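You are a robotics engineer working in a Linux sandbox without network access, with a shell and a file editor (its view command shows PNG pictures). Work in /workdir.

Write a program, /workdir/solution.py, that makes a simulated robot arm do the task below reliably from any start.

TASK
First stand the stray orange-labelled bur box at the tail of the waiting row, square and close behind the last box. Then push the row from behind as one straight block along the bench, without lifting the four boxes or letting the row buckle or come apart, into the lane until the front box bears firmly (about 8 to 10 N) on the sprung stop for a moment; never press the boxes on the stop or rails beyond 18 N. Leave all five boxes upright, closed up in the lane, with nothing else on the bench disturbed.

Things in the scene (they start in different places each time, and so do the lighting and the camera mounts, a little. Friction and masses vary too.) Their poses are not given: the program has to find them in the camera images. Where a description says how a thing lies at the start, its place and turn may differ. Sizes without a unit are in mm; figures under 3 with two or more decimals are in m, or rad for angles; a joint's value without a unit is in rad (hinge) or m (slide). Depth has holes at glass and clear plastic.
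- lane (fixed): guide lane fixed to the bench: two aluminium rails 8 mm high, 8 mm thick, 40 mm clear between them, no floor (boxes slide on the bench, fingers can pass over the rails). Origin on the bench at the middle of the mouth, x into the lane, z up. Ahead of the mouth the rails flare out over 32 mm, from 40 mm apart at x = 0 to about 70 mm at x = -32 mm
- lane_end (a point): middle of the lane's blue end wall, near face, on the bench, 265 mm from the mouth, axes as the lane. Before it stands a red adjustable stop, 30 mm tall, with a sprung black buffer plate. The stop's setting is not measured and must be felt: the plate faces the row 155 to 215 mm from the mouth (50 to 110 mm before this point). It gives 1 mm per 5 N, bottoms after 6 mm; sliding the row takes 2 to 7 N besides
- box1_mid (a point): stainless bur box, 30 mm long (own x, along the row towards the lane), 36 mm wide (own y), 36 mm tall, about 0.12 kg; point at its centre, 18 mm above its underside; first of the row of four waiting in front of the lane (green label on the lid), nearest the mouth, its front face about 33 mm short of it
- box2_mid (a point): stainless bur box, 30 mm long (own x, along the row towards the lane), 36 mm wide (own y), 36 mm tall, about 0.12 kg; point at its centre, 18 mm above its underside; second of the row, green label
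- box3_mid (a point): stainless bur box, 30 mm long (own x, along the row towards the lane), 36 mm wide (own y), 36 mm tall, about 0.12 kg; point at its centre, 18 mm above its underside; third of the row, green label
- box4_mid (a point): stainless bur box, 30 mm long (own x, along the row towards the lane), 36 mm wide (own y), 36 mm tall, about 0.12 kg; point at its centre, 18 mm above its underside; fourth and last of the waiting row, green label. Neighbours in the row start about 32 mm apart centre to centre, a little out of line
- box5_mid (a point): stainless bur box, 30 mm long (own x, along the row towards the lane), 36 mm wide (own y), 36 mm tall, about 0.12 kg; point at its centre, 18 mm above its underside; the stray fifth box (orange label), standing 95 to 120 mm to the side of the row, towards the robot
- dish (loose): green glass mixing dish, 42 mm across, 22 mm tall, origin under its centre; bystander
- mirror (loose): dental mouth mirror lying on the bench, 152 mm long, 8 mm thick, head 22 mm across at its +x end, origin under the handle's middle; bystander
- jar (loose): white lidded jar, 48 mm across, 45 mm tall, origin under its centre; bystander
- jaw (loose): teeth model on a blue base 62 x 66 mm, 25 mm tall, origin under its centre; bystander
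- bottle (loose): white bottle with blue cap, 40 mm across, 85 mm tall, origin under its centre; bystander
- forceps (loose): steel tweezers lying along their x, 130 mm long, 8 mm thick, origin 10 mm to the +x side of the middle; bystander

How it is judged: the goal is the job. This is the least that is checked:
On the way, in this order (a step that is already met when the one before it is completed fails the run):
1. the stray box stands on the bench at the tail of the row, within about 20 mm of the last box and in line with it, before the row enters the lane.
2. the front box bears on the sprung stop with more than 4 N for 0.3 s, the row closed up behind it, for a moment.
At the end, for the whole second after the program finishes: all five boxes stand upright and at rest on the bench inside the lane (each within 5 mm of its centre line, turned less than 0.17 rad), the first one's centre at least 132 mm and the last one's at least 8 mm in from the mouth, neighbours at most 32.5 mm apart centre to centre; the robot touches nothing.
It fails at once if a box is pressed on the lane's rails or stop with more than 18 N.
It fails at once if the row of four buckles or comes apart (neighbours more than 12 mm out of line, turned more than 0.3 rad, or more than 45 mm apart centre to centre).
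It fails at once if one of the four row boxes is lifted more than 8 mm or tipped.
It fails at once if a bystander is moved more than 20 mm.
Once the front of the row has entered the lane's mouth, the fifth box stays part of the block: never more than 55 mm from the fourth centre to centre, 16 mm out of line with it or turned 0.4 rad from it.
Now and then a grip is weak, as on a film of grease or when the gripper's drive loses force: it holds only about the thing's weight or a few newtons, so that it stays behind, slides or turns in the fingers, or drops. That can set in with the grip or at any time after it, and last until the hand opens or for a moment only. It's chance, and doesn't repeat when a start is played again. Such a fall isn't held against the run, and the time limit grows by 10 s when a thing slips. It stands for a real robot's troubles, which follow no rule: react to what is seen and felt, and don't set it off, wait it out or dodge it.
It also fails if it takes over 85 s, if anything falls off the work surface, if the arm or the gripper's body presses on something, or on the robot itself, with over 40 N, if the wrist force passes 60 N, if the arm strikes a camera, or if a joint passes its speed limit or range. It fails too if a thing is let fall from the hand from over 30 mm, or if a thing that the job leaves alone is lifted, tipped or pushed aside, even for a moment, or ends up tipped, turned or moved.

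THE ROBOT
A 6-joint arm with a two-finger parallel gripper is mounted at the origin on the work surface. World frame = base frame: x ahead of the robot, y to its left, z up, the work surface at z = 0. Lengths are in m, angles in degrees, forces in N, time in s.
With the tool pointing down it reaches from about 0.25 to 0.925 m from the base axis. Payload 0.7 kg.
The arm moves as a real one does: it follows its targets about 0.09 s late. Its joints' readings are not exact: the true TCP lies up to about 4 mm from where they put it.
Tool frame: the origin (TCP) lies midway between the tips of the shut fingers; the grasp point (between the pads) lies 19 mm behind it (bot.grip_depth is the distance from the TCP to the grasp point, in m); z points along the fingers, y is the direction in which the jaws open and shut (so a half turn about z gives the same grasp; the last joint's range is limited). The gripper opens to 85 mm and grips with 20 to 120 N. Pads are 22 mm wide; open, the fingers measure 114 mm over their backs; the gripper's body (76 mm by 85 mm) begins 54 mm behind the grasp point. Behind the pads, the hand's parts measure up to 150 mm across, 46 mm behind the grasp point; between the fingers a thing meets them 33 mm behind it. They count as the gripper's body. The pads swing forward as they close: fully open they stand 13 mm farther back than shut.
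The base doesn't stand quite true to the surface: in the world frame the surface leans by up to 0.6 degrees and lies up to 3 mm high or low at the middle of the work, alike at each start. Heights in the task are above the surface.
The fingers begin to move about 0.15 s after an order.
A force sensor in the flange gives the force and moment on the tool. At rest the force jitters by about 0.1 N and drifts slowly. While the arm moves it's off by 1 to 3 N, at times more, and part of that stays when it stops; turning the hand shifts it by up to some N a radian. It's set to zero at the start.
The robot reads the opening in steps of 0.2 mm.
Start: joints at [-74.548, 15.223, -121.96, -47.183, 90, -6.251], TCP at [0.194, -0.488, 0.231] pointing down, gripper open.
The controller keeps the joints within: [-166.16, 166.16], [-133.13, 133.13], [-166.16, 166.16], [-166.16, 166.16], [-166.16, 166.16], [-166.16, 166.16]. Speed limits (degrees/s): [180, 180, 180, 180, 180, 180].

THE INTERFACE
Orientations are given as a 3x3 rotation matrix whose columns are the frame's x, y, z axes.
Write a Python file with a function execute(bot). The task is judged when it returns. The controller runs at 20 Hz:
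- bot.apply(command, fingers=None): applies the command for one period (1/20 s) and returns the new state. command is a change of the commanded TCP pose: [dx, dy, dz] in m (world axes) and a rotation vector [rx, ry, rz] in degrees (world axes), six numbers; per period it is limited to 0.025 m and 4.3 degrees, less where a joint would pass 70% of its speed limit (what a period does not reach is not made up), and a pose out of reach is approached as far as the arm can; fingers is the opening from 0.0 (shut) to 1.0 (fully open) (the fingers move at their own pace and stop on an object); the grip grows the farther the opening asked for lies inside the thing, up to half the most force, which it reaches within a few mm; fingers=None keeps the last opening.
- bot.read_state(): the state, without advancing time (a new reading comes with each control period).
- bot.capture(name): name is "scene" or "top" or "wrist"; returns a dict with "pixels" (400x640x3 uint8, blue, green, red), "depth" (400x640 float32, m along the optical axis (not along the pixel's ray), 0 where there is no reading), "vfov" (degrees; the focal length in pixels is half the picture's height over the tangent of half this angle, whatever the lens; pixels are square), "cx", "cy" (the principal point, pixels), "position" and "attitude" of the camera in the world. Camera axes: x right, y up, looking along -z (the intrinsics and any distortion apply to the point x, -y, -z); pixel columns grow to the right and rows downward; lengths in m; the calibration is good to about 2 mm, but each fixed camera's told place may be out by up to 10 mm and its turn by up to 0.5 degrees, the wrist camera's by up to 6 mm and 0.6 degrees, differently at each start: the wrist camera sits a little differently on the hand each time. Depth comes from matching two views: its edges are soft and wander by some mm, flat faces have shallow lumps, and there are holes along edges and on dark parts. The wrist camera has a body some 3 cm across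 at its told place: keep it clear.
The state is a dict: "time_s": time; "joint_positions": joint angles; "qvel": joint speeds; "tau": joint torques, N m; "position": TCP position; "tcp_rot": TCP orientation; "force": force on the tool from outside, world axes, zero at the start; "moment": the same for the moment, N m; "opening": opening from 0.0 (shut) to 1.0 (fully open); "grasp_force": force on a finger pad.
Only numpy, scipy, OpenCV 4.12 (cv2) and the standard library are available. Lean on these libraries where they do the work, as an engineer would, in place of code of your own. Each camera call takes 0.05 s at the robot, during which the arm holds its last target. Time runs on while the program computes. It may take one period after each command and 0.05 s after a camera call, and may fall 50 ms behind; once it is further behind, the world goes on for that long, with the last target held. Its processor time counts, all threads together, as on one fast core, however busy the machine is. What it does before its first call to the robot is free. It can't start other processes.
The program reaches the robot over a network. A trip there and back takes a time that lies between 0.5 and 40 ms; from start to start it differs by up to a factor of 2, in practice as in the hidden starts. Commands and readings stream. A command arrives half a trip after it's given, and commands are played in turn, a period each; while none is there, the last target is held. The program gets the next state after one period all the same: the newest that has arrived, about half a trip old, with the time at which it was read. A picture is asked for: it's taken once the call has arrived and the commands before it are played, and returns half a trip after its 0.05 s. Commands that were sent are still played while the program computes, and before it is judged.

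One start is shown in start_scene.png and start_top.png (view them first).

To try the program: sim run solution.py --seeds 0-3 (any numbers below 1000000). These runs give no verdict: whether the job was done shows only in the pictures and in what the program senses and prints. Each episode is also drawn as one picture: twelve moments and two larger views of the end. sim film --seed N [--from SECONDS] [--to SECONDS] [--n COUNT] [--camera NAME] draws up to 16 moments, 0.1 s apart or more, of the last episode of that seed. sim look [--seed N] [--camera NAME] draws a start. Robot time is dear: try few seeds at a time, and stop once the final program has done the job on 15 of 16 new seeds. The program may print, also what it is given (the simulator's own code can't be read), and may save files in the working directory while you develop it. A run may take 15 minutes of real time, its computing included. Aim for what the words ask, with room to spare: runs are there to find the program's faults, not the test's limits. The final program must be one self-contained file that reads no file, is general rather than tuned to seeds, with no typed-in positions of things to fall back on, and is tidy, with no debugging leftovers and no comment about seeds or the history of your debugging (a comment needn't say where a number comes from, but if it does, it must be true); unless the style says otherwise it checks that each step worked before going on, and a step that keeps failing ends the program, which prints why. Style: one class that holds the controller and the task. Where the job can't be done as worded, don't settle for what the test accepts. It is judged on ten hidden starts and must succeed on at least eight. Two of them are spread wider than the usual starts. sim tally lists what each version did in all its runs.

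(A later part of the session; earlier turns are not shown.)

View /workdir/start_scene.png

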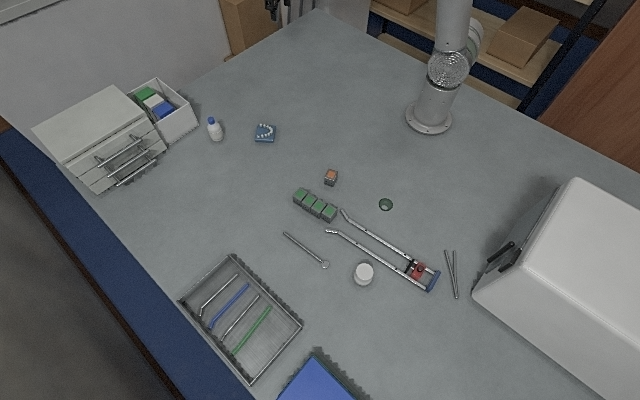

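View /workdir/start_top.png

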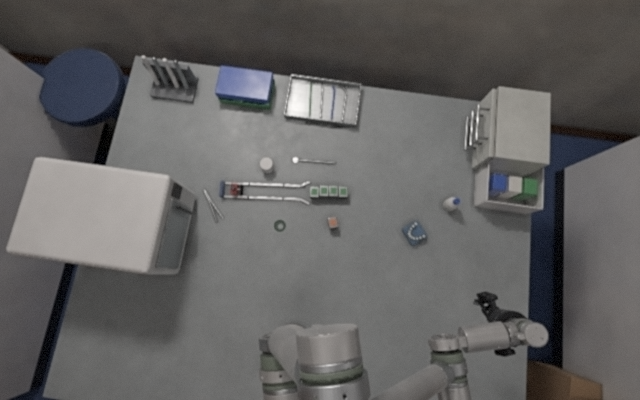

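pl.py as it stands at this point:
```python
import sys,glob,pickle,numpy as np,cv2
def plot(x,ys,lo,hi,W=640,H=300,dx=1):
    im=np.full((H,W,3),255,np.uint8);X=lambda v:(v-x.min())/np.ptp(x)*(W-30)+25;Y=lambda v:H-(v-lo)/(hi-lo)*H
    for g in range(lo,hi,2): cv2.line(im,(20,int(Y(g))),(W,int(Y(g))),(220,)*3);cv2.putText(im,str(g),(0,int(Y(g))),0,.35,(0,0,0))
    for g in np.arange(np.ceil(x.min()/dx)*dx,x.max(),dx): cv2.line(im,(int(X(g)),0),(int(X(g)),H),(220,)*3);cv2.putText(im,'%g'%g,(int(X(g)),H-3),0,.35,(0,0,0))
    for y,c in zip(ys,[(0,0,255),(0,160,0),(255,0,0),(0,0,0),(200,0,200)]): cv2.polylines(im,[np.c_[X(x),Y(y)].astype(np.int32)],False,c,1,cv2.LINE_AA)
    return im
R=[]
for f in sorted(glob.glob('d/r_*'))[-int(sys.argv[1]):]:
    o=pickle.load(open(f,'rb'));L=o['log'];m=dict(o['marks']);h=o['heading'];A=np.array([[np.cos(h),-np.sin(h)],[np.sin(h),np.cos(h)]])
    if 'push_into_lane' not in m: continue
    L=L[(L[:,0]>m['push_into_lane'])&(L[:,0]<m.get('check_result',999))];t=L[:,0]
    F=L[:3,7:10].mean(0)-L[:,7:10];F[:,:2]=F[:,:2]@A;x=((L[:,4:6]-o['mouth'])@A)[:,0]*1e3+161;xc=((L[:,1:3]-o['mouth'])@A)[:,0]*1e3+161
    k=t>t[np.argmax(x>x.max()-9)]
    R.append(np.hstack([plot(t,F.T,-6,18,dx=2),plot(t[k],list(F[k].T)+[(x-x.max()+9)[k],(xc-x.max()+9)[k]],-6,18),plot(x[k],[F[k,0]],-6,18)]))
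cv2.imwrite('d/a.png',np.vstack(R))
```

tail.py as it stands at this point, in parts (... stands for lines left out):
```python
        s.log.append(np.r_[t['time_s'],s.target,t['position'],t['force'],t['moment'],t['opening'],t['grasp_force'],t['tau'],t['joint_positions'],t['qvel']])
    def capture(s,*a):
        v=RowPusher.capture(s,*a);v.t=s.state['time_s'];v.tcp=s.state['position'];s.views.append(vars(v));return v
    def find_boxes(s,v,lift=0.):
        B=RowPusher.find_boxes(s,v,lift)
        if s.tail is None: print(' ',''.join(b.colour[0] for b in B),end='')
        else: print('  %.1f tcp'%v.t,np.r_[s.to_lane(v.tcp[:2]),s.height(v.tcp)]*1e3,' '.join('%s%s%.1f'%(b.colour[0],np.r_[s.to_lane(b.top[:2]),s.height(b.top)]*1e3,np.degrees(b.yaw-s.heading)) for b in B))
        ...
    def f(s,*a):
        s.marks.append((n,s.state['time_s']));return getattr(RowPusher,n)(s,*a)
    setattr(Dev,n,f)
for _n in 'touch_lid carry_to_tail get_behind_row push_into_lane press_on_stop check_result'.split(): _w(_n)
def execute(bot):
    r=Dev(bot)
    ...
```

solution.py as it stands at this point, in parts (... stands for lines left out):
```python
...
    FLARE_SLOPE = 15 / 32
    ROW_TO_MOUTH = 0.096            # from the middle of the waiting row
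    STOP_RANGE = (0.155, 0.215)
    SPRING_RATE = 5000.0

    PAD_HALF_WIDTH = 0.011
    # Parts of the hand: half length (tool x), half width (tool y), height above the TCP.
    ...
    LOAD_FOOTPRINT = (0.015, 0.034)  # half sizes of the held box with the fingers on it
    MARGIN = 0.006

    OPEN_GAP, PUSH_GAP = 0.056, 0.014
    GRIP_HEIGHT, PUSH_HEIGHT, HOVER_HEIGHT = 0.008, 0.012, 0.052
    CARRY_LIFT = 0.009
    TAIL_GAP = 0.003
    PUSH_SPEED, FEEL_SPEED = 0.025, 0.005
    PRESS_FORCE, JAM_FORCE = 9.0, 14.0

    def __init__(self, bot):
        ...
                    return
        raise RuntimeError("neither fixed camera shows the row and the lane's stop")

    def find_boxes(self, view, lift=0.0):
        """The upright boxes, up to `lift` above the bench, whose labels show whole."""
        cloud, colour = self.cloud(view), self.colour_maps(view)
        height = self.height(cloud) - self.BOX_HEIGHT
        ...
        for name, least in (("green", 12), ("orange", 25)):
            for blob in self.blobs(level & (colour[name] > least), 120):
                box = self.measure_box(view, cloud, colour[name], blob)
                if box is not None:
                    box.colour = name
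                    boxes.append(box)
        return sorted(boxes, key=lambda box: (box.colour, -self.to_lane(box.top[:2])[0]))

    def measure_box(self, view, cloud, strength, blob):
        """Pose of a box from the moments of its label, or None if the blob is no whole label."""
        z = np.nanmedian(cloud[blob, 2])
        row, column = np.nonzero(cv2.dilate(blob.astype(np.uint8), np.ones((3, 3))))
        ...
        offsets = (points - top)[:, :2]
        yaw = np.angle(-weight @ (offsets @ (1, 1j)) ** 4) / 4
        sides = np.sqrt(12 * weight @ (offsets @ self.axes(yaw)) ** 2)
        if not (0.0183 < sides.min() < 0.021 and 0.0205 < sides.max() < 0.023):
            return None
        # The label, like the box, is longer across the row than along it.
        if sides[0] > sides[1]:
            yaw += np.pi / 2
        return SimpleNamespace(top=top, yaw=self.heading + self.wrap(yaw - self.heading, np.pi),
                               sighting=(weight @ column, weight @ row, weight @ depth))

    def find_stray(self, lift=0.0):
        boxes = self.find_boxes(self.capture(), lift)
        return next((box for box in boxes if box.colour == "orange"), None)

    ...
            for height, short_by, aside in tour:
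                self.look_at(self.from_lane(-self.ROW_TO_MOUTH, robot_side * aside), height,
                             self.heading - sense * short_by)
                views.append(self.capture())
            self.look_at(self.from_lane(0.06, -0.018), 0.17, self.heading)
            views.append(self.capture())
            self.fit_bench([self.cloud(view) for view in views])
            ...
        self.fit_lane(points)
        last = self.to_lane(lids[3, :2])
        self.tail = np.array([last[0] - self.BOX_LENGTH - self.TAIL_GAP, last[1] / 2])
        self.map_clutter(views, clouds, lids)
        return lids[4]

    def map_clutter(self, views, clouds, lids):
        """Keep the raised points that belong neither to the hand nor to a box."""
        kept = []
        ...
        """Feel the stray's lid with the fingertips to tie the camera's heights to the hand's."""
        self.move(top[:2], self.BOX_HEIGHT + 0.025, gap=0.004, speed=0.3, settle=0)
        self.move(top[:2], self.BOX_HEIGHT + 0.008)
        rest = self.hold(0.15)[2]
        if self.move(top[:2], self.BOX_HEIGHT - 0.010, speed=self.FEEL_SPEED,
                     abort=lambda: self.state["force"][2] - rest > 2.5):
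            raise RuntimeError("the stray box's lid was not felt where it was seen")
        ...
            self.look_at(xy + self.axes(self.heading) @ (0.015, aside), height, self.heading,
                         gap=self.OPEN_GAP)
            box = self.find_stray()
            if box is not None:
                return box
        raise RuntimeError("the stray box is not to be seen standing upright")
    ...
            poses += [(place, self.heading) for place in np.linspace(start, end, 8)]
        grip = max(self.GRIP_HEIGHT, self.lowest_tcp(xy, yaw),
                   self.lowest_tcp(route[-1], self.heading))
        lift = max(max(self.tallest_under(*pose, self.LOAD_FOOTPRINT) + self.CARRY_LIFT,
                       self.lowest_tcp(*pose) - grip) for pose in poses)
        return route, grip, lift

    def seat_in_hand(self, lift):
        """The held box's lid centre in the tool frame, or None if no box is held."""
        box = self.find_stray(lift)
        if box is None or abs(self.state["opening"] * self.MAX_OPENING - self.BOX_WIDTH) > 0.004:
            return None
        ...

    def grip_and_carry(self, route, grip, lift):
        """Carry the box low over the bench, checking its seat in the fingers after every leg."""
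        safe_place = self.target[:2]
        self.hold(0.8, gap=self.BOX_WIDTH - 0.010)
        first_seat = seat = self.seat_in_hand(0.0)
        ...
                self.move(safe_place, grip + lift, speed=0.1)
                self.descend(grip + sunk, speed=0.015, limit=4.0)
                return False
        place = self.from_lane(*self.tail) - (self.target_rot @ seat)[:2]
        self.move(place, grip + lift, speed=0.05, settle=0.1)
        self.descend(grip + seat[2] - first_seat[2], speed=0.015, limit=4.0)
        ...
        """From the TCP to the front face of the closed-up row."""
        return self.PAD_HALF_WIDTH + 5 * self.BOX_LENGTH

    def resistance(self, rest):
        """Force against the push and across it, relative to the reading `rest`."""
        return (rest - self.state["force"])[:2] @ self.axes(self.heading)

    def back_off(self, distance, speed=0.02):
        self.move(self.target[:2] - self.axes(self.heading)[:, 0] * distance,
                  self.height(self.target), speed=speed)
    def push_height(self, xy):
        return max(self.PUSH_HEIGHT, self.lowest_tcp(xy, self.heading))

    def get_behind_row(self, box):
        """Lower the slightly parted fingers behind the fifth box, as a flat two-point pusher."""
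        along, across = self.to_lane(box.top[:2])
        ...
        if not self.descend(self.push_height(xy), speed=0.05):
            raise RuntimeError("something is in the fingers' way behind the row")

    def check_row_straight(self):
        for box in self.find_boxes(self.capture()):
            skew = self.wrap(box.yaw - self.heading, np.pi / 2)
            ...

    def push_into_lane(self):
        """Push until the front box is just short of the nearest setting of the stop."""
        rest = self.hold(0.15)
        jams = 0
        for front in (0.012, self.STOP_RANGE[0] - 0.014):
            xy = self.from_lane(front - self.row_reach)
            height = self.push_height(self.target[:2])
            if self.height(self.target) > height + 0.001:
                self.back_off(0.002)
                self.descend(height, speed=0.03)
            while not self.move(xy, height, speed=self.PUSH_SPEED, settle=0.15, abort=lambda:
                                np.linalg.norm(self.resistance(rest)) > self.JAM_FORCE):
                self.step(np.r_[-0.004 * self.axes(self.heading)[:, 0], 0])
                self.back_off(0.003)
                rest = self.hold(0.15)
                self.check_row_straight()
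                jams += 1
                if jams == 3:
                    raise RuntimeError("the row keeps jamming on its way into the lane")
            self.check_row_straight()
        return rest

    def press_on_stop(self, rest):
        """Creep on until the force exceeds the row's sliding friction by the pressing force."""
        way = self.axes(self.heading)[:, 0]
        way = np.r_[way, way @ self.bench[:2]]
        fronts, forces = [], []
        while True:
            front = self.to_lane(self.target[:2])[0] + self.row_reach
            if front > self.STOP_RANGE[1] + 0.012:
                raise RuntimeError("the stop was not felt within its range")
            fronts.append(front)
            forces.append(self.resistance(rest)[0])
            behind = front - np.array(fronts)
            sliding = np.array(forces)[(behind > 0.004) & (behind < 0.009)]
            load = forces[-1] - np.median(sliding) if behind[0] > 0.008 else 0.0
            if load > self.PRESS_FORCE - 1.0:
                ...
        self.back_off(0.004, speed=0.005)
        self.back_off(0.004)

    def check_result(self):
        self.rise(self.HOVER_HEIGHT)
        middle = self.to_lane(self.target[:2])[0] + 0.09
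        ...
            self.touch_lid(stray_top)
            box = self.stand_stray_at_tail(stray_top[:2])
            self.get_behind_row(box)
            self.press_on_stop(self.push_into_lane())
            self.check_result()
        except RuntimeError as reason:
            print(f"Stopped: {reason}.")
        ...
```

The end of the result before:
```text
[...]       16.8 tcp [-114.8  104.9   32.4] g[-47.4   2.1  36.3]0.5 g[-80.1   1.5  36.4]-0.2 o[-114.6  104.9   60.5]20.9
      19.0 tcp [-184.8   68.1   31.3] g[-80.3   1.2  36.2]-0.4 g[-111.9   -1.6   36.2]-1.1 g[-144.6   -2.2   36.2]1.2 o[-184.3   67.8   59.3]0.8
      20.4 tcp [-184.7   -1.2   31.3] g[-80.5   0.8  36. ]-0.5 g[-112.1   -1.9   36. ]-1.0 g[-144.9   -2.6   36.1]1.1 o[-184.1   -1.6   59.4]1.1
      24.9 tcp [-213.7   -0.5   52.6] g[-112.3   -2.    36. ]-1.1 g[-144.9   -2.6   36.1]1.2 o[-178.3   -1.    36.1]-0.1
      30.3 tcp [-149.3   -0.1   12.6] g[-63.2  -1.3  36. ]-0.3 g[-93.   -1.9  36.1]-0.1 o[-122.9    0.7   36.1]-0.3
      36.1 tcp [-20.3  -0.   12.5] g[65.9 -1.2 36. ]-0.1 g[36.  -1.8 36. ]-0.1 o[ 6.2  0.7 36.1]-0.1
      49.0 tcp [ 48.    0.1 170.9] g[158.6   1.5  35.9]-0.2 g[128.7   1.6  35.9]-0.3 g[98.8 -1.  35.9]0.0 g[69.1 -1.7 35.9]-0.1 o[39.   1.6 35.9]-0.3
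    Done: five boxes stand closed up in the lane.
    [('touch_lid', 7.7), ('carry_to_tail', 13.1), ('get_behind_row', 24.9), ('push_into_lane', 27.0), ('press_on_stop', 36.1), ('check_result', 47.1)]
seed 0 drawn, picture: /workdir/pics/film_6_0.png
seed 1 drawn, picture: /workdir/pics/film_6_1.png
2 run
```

View /workdir/d/a.png

View /workdir/pics/film_6_0.png

```bash
cd /workdir; cat > cl.py <<'E'
import sys,glob,pickle,numpy as np,cv2
R=[]
for f in sorted(glob.glob('d/r_*'))[-int(sys.argv[1]):]:
    o=pickle.load(open(f,'rb'));h=o['heading'];A=np.array([[np.cos(h),-np.sin(h)],[np.sin(h),np.cos(h)]]);c=o['clutter'];c=c[np.argsort(c[:,2])]
    q=((c[:,:2]-o['mouth'])@A*1e3+[400,180]).astype(int);im=np.zeros((400,640),np.uint8);k=(q[:,1]<400)&(q[:,1]>=0);im[q[k,1],q[k,0]]=np.clip(c[k,2]*4e3,0,255)
    R.append(np.hstack([cv2.applyColorMap(cv2.dilate(im,np.ones((2,2))),cv2.COLORMAP_TURBO),o['views'][1]['pixels'],o['views'][9]['pixels']]))
cv2.imwrite('d/b.png',np.vstack(R))
E
python3 cl.py 2
```

View /workdir/d/b.png

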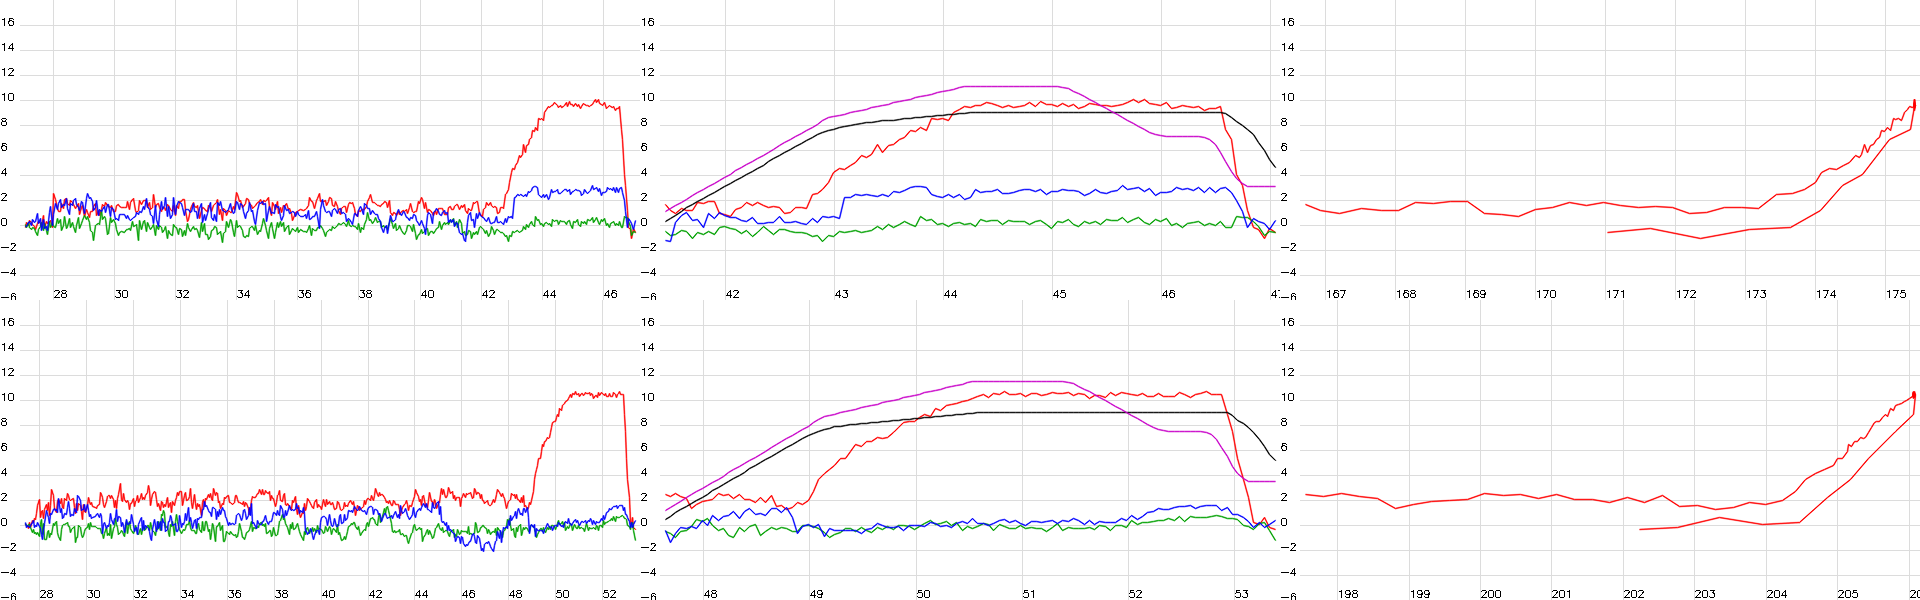

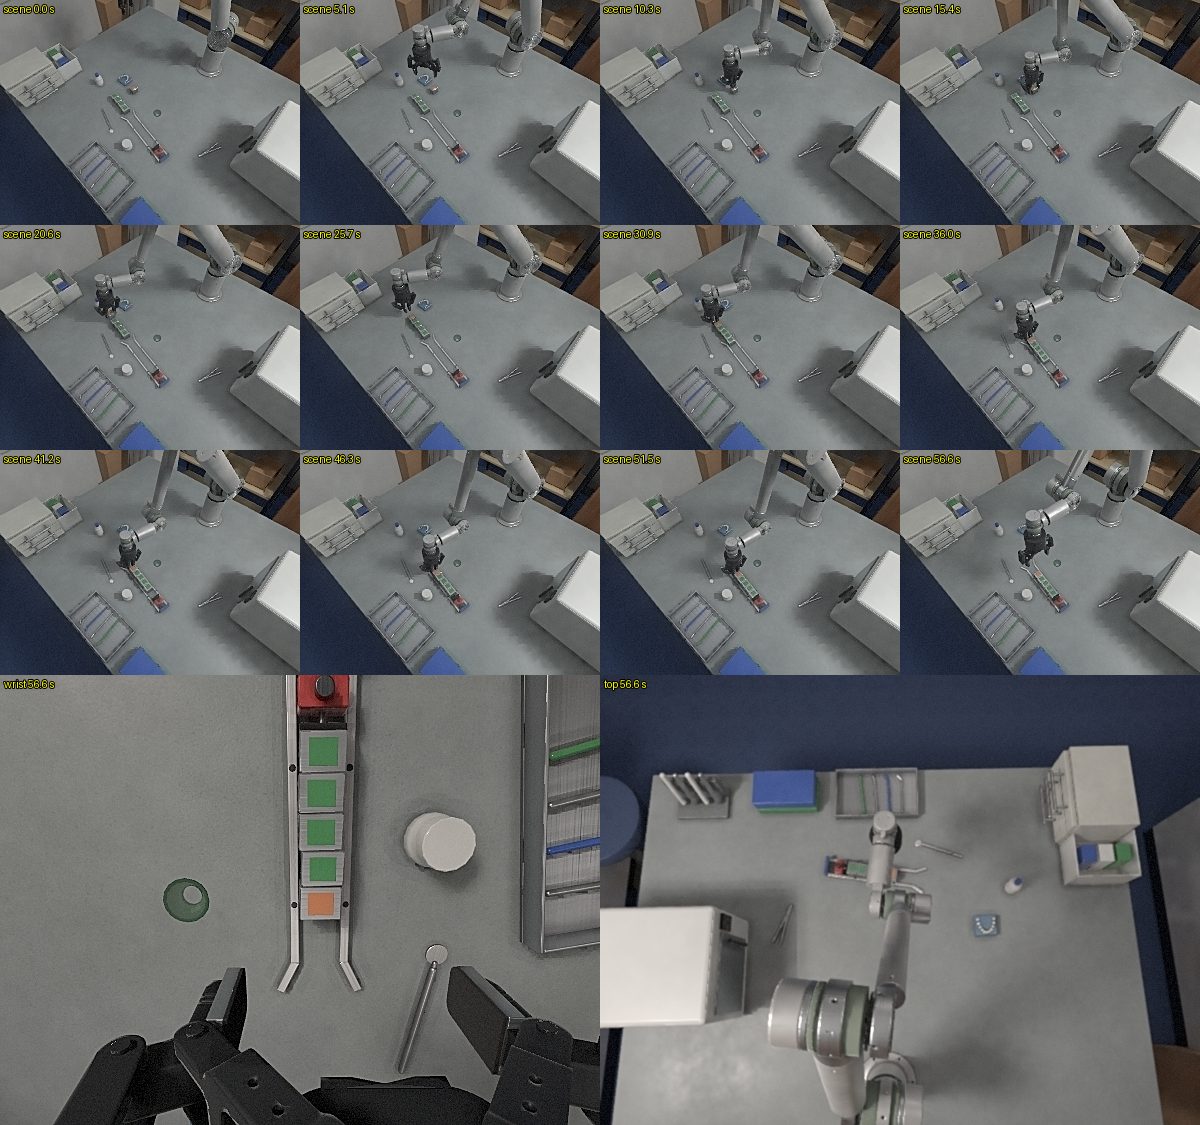

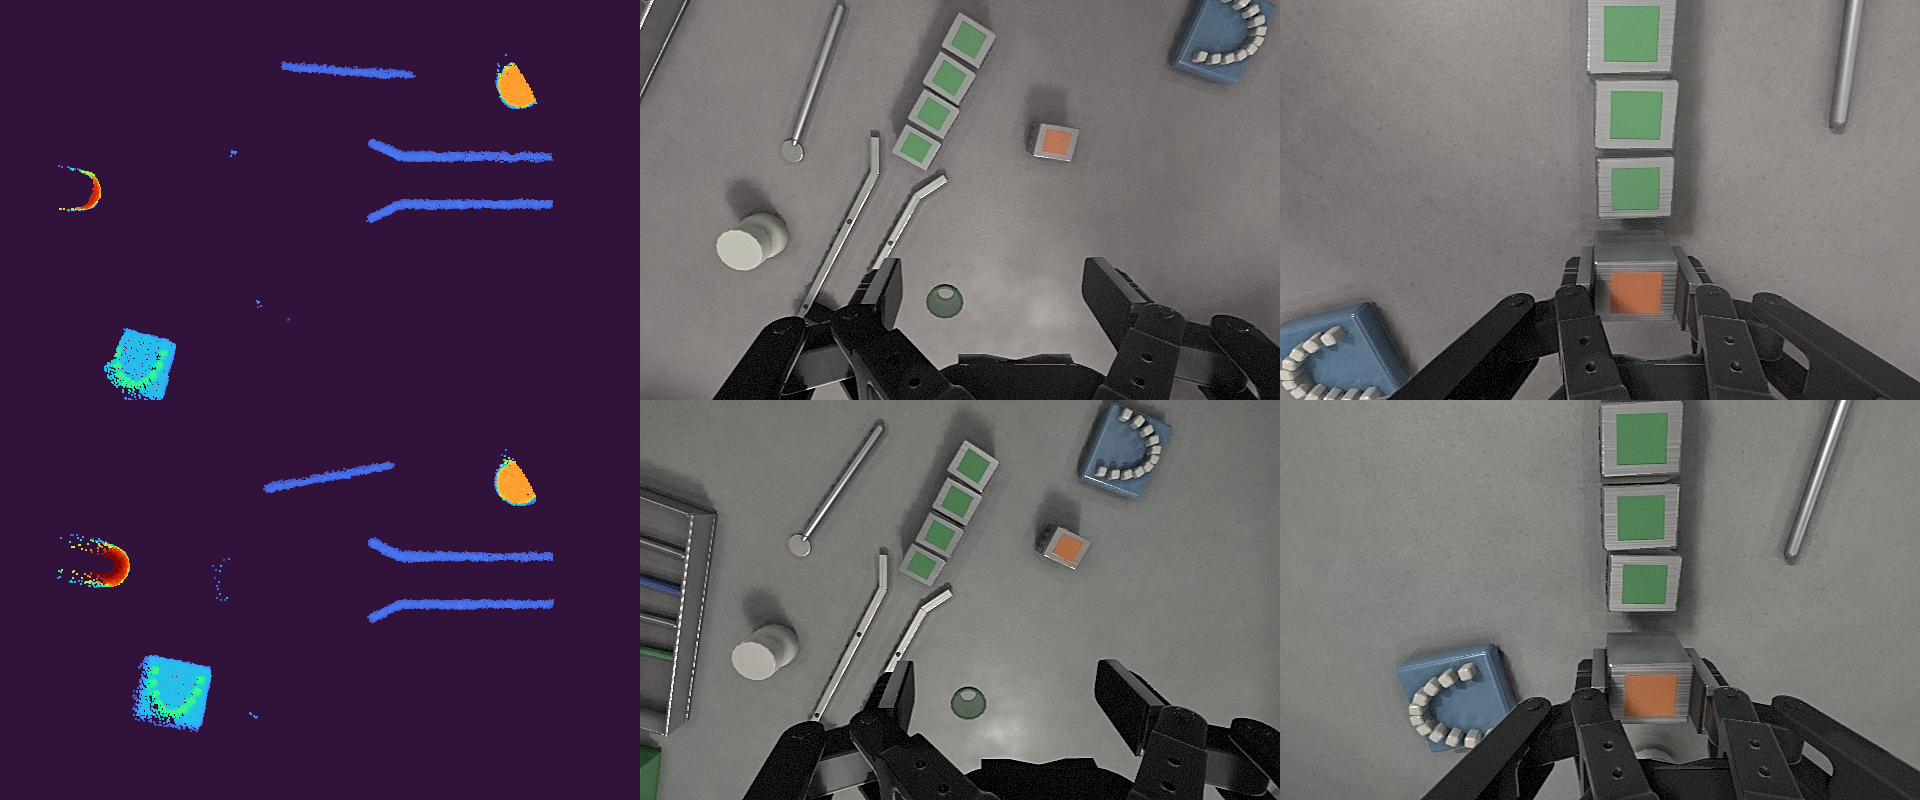

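```bash
cd /workdir; python3 - <<'E'
s=open('solution.py').read()
def rep(a,b):
    global s
    assert s.count(a)==1,a
    s=s.replace(a,b)
def span(a,b,new):
    global s
    i=s.index(a);j=s.index(b,i);s=s[:i]+new+s[j:]
rep("    SPRING_RATE = 5000.0\n","")
rep("    CARRY_LIFT = 0.009\n","    HIGHEST_CONTACT = 0.022         # fingertips any higher would risk tipping a box\n    CARRY_LIFT = 0.009\n")
rep("0.025, 0.005\n    PRESS_FORCE, JAM_FORCE = 9.0, 14.0","0.02, 0.005\n    PRESS_FORCE = 9.0")
span("        tours =","                views.append",'''        # Each view: height, yaw short of the heading, and the place looked at (along, aside).
        tours = (((0.17, 2.6, -0.11, 0.04), (0.17, 1.57, -0.13, 0.04), (0.14, 0.0, -0.095, 0.03)),
                 ((0.21, 1.8, -0.08, 0.07), (0.21, 0.8, -0.10, 0.0), (0.19, 0.0, -0.10, 0.10)))
        views = []
        for tour in tours:
            for height, short_by, along, aside in tour:
                self.look_at(self.from_lane(along, robot_side * aside), height,
                             self.heading - sense * short_by)
''')
rep("self.map_clutter(views, clouds, lids)","self.map_clutter(clouds, lids)")
span("    def map_clutter","    # ----",'''    def map_clutter(self, clouds, lids):
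        """Keep the raised points near the boxes that belong neither to them nor to the hand.

        Both are masked generously, as soft depth edges leave false points around them.
        """
        kept = []
        for cloud in clouds:
            xy, height = cloud[::2, ::2, :2], self.height(cloud[::2, ::2])
            distance = np.linalg.norm(xy[:, :, None] - lids[:, :2], axis=3).min(axis=2)
            hand = cv2.dilate(np.uint8(height > 0.115), np.ones((11, 11)))
            boxes = cv2.dilate(np.uint8((distance < 0.026) & (height > 0.005)), np.ones((7, 7)))
            raised = cv2.erode(np.uint8(height > 0.005), np.ones((2, 2)))
            kept.append(np.dstack([xy, height])[(raised > hand + boxes) & (distance < 0.2)])
        self.clutter = np.concatenate(kept)

''')
rep('''        """The upright boxes, up to `lift` above the bench, whose labels show whole."""''','''        """The upright boxes up to `lift` above the bench, green from the front, then orange.

        Unless `partly` is set, only those whose whole label shows.
        """''')
rep("def find_boxes(self, view, lift=0.0):","def find_boxes(self, view, lift=0.0, partly=False):")
rep("                if box is not None:\n                    box.colour","                if box.whole or (partly and box.visible):\n                    box.colour")
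rep("from the moments of its label, or None if the blob is no whole label.","from the moments of its label.")
span("        if not (0.0183","        # The label, like","")
rep("                               sighting=","                               whole=0.0183 < sides.min() < 0.021 and 0.0205 < sides.max() < 0.023,\n                               visible=sides.min() > 0.013 and sides.max() < 0.026,\n                               sighting=")
rep('''    def find_stray(self, lift=0.0):
        boxes = self.find_boxes(self.capture(), lift)''','''    def find_stray(self, lift=0.0, partly=False):
        boxes = self.find_boxes(self.capture(), lift, partly)''')
rep("self.find_stray(lift)","self.find_stray(lift, partly=True)")
rep('''        lift = max(max(self.tall''','''        if grip > self.BOX_HEIGHT - 0.010:
            raise RuntimeError("the hand has no room to pick up or set down the stray box")
        lift = max(max(self.tall''')
span("        safe_place = self.target[:2]","        place = self.from_lane(*self.tail)",'''        self.hold(0.8, gap=self.GRIP_GAP)
        first_seat = seat = self.seat_in_hand(0.0)
        if seat is None:
            return False
        way_back = []               # to the last place with bare bench below
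        for xy, yaw in [(self.target[:2], self.yaw)] + [(xy, self.heading) for xy in route]:
            way_back.insert(0, self.target[:2])
            if abs(self.wrap(yaw - self.yaw)) > 0.3:
                self.move(self.target[:2], grip + lift, yaw, settle=0)
            self.move(xy, grip + lift, yaw, speed=0.1)
            if self.tallest_under(xy, yaw, self.LOAD_FOOTPRINT) == 0:
                way_back.clear()
            seat = self.seat_in_hand(lift)
            if seat is None or np.linalg.norm(seat - first_seat) > 0.003:
                print("The box slipped in the fingers; setting it down to grip it again.")
                sunk = 0.0 if seat is None else np.clip(seat[2] - first_seat[2], 0, lift)
                for place in way_back:
                    self.move(place, grip + lift + sunk, speed=0.1)
                self.descend(grip + sunk, speed=0.015, limit=4.0)
                return False
''')
rep("OPEN_GAP, PUSH_GAP = 0.056, 0.014","OPEN_GAP, GRIP_GAP, PUSH_GAP = 0.056, 0.026, 0.014")
span("    def get_behind_row","    def check_row_straight",'''    def push_to(self, xy):
        """Push at the present height, easing off and trying again if the force shoots up."""
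        rest = self.hold(0.15)
        forces = []

        def jammed():
            forces.append(np.linalg.norm(self.resistance(rest)))
            return forces[-1] > np.clip(np.median(forces[-20:]) + 6.0, 10.0, 15.0)

        for _ in range(3):
            through = self.move(xy, self.height(self.target), speed=self.PUSH_SPEED,
                                abort=jammed, settle=0.15)
            if not through:
                self.step(np.r_[-0.006 * self.axes(self.heading)[:, 0], 0])
                self.back_off(0.003)
                rest = self.hold(0.15)
            self.check_row_straight()
            if through:
                return
        raise RuntimeError("the row keeps jamming on its way into the lane")

    def place_behind(self, box):
        """Where the TCP goes for the fingers to stand just behind a box."""
        setback = self.BOX_LENGTH / 2 + self.PAD_HALF_WIDTH + 0.005
        return box.top[:2] - self.axes(self.heading)[:, 0] * setback

    def make_room(self, box):
        """Hold the fifth box by its sides and push the row a little, still short of the mouth."""
        along, across = self.to_lane(box.top[:2])
        self.move(box.top[:2], self.HOVER_HEIGHT, self.heading, gap=self.OPEN_GAP)
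        if self.descend(self.push_height(box.top[:2]), speed=0.06):
            self.hold(0.8, gap=self.GRIP_GAP)
            self.push_to(self.from_lane(max(along, -4.5 * self.BOX_LENGTH - 0.012), across))
        self.hold(0.5, gap=self.OPEN_GAP)
        self.rise(self.HOVER_HEIGHT)
        return self.relocate_stray(self.target[:2])

    def get_behind_row(self, box):
        """Lower the slightly parted fingers behind the fifth box, as a flat two-point pusher."""
        for _ in range(2):
            if self.push_height(self.place_behind(box)) > self.HIGHEST_CONTACT:
                box = self.make_room(box)
        xy = self.place_behind(box)
        self.move(xy, self.HOVER_HEIGHT, gap=self.PUSH_GAP, settle=0.5)
        height = self.push_height(xy)
        if height > self.HIGHEST_CONTACT or not self.descend(height, speed=0.05):
            raise RuntimeError("there is no room for the hand behind the row")

''')
span("        rest = self.hold(0.15)\n        jams","    def check_result",'''        for front in (0.012, self.STOP_RANGE[0] - 0.014):
            height = self.push_height(self.target[:2])
            if self.height(self.target) > height + 0.001:
                self.back_off(0.004)
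                self.descend(height, speed=0.03)
            self.push_to(self.from_lane(front - self.row_reach))

    def press_on_stop(self):
        """Creep on until the force exceeds the row's sliding friction by the pressing force.

        The friction is read a few mm back along the way, which also cancels the sensor's offset.
        """
        way = self.axes(self.heading)[:, 0]
        way = np.r_[way, way @ self.bench[:2]]
        fronts, forces = [], []
        load = 0.0
        while load < self.PRESS_FORCE - 0.4:    # the lagging arm adds the rest
            self.step(way * self.PERIOD * (0.002 if load > 1.5 else self.FEEL_SPEED))
            fronts.append(self.to_lane(self.state["position"][:2])[0] + self.row_reach)
            forces.append(-self.state["force"] @ way)
            if fronts[-1] > self.STOP_RANGE[1] + 0.008:
                raise RuntimeError("the stop was not felt within its range")
            behind = fronts[-1] - np.array(fronts)
            sliding = np.array(forces)[(behind > 0.003) & (behind < 0.008)]
            load = np.mean(forces[-3:]) - np.median(sliding if len(sliding) else forces[:12])
        self.hold(0.6)
        self.back_off(0.009, speed=0.007)
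        if fronts[-1] < self.STOP_RANGE[0] - 0.005:
            raise RuntimeError("the row stuck short of the stop")

''')
span("    def resistance","    def back_off","")
rep("np.linalg.norm(self.resistance(rest))",'np.linalg.norm((self.state["force"] - rest)[:2])')
rep("            self.press_on_stop(self.push_into_lane())","            self.push_into_lane()\n            self.press_on_stop()")
open('solution.py','w').write(s)
t=open('tail.py').read()
t=t.replace("def find_boxes(s,v,lift=0.):","def find_boxes(s,v,*a):").replace("find_boxes(s,v,lift)","find_boxes(s,v,*a)").replace("get_behind_row push","make_room get_behind_row push")
open('tail.py','w').write(t)
E
cat solution.py tail.py > dev.py; sim run dev.py --seeds 25,17,11; python3 pl.py 3; python3 cl.py 3
```

View /workdir/d/a.png

View /workdir/d/b.png

```text
seed 25: ran (47.82 s, 0.31 s of it while the program computed)
  peaks (forces smoothed over 0.04 s; joint_speed as a share of its limit): {'wrist_N': 11.3, 'joint_speed': 0.45}
  printed:
      ggggo  ggggo  gggo  gg  13.1 tcp [-162.7  108.7   52.7] g[-79.4   1.7  36.3]-0.2 g[-110.9   -2.2   36.2]0.5 o[-126.   109.1   36.2]0.2
      grip,lift [8. 9.] fix [ 2.3  3.5  0.7 -3.  -5.1 -2.8 -2. ] bench [-4.4 -3.9  3.6] lane [554.3 -87.9] 87.8
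      15.9 tcp [-126.5  109.     8.4] g[-80.1   6.5  36.2]73.9 g[-111.5   -0.3   36.1]-87.5 g[-143.3   -1.5   36.1]-0.1 o[-127.2  109.    36.1]0.7
      16.6 tcp [-126.9  108.    17.9] g[-47.7   6.8  36.2]86.5 g[-79.4   1.7  36.2]2.3 g[-110.8   -2.5   36.1]0.9 g[-143.3   -1.6   36.1]-0.5 o[-127.6  108.1   45.7]0.6
      18.1 tcp [-184.1   68.    17.5] g[-81.    1.5  36.1]-0.3 g[-111.5   -2.3   36.1]0.4 g[-140.7   -2.4   36. ]12.8 o[-184.8   67.9   45.3]0.2
      19.6 tcp [-184.    -0.9   17.4] g[-81.3   1.   36. ]-0.3 g[-112.2   -2.7   35.9]0.3 g[-144.4   -1.9   35.9]-0.6 o[-184.7   -1.    45.2]0.6
      23.1 tcp [-211.7   -0.4   52.5] g[-112.3   -2.7   36.1]0.6 g[-144.5   -2.    36. ]-0.1 o[-176.6   -0.6   36. ]-0.2
      28.8 tcp [-149.2   -0.1   12.5] g[-63.5  -2.2  35.9]0.1 g[-93.3  -0.9  35.8]0.0 o[-123.1    1.3   35.8]-0.1
      36.1 tcp [-20.3  -0.2  12.6] g[65.4 -2.3 35.8]0.3 g[35.6 -1.1 35.8]-0.0 o[ 5.8  1.1 35.7]-0.1
      45.4 tcp [ 29.7   0.  170.8] g[140.    1.1  36. ]0.2 g[110.3   1.   35.9]0.1 g[80.5 -2.5 35.9]0.2 g[50.8 -1.3 36. ]0.4
      46.5 tcp [ 30.1  59.7 200.8] g[140.6   1.4  36. ]0.3 g[110.9   1.4  36. ]0.2 g[81.  -2.1 35.8]-0.0
    Stopped: five upright boxes are not to be seen in the lane.
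    [('touch_lid', 7.6), ('carry_to_tail', 13.1), ('get_behind_row', 23.1), ('push_into_lane', 25.2), ('press_on_stop', 36.1), ('check_result', 43.5)]
seed 17: ran (49.78 s, 0.25 s of it while the program computed)
  peaks (forces smoothed over 0.04 s; joint_speed as a share of its limit): {'wrist_N': 9.53, 'joint_speed': 0.45}
  printed:
      ggggo  ggggo  ggggo  gggg  13.3 tcp [-133.3  107.6   52.7] g[-47.   -0.4  36.5]0.9 g[-79.8  -1.5  36.5]-1.3 g[-111.3    2.1   36.5]0.5 g[-144.    -2.9   36.5]-0.9 o[-97.1 107.4  36.4]18.9
      grip,lift [8. 9.] fix [-3.7  1.6  2.9 -1.   4.6  3.   0.1] bench [-4.6 -4.1  3.6] lane [ 545.4 -129.4] 87.7
      16.2 tcp [-97.4 107.2   8.4] g[-79.   -1.   36.7]5.1 o[-97.3 107.4  36.6]18.8
      16.9 tcp [-98.  106.3  18. ] g[-48.9   3.6  36.6]89.0 g[-79.6  -1.4  36.6]-1.7 o[-97.8 106.4  46.2]18.9
      19.2 tcp [-184.4   68.    17.5] g[-84.7  -1.6  36.5]-45.2 g[-111.3    1.9   36.5]0.3 g[-144.2   -3.1   36.4]-1.0 o[-184.2   68.    45.7]0.1
      20.7 tcp [-184.3   -1.6   17.4] g[-84.8  -1.9  36.3]-44.3 g[-111.6    1.6   36.3]0.2 g[-144.4   -3.3   36.2]-1.1 o[-184.1   -1.6   45.6]0.2
      24.1 tcp [-212.8   -1.3   52.5] g[-111.7    1.5   36.3]0.1 g[-144.5   -3.4   36.3]-1.1 o[-177.3   -1.4   36.3]0.2
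      29.9 tcp [-149.2   -0.1   12.5] g[-63.2   2.6  36.3]-0.3 g[-93.1  -1.8  36.3]-0.2 o[-122.9    0.9   36.3]-0.3
      37.2 tcp [-20.2  -0.1  12.5] g[65.8  1.6 36.2]-0.3 g[35.9 -1.8 36.2]-0.2 o[ 6.1  0.9 36.2]-0.4
      48.5 tcp [ 41.6   0.1 170.8] g[153.2  -0.4  36. ]-0.2 g[123.3  -1.2  36. ]0.4 g[93.3  1.6 36. ]-0.5 g[63.7 -1.8 35.9]0.1 o[33.7  1.3 36. ]0.2
    Done: five boxes stand closed up in the lane.
    [('touch_lid', 7.5), ('carry_to_tail', 13.3), ('get_behind_row', 24.1), ('push_into_lane', 26.2), ('press_on_stop', 37.2), ('check_result', 46.6)]
seed 11: ran (48.04 s, 0.27 s of it while the program computed)
  peaks (forces smoothed over 0.04 s; joint_speed as a share of its limit): {'wrist_N': 9.99, 'joint_speed': 0.46}
  printed:
      ggggo  gggg  gggg  gggg  12.2 tcp [-156.8  107.2   52.4] g[-47.   -2.6  36.7]1.7 g[-79.6  -0.8  36.7]0.8 g[-112.4   -2.3   36.7]0.8 g[-144.9    1.7   36.7]1.8 o[-120.6  107.2   36.6]-6.8
      grip,lift [8. 9.] fix [ 4.4 -0.1 -3.   0.8 10.1 -2.5 -2.7] bench [-4.6 -4.4  3.7] lane [530.8 -90.7] 80.9
      15.1 tcp [-120.9  106.9    8.4] g[-48.2   6.   36.8]51.1 g[-80.1   4.4  36.8]66.1 g[-112.9    1.    36.8]-89.5 g[-144.5    1.8   36.8]2.0 o[-122.   106.4   36.7]-9.9
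      15.7 tcp [-121.4  105.9   18. ] g[-47.4   0.9  36.7]-89.5 g[-79.8  -0.7  36.8]2.8 g[-112.6   -2.4   36.8]0.6 g[-144.5    1.8   36.7]2.0 o[-122.5  105.4   46.3]-10.3
      17.3 tcp [-184.9   67.9   17.7] g[-79.9  -1.   36.6]0.7 g[-112.4   -2.3   36.6]0.7 g[-144.6    1.5   36.6]1.8 o[-185.1   67.8   46. ]-89.5
      18.7 tcp [-184.8    0.7   17.5] g[-79.8  -1.5  36.4]0.5 g[-112.6   -2.8   36.4]0.6 g[-144.5    1.2   36.4]1.6 o[-185.     0.4   45.8]-89.4
      22.2 tcp [-213.2    1.3   52.6] g[-112.6   -2.9   36.3]0.7 g[-144.8    1.1   36.4]1.9 o[-177.3    1.5   36.3]-0.1
      27.9 tcp [-149.2   -0.1   12.5] g[-63.3  -3.3  36.4]-0.2 g[-93.2   0.9  36.4]-0.1 o[-122.8    1.3   36.4]0.4
      35.2 tcp [-20.3  -0.1  12.5] g[65.7 -2.2 36.3]-0.2 g[35.8  1.1 36.3]-0.2 o[ 6.1  1.3 36.3]0.2
      45.6 tcp [ 37.4   0.2 170.6] g[148.9  -1.2  36. ]0.3 g[118.9  -1.5  36. ]0.0 g[89.  -2.  36.1]0.0 g[59.3  1.2 36. ]-0.1
      46.7 tcp [ 38.   59.7 200.8] g[148.8  -1.   35.7]0.0 g[118.9  -1.2  36. ]0.1 g[89.  -1.7 36. ]0.4 g[59.1  1.5 36. ]0.0
    Stopped: five upright boxes are not to be seen in the lane.
    [('touch_lid', 7.6), ('carry_to_tail', 12.2), ('get_behind_row', 22.2), ('push_into_lane', 24.3), ('press_on_stop', 35.2), ('check_result', 43.8)]
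seed 11 drawn, picture: /workdir/pics/film_9_11.png
seed 17 drawn, picture: /workdir/pics/film_9_17.png
seed 25 drawn, picture: /workdir/pics/film_9_25.png
3 run
```

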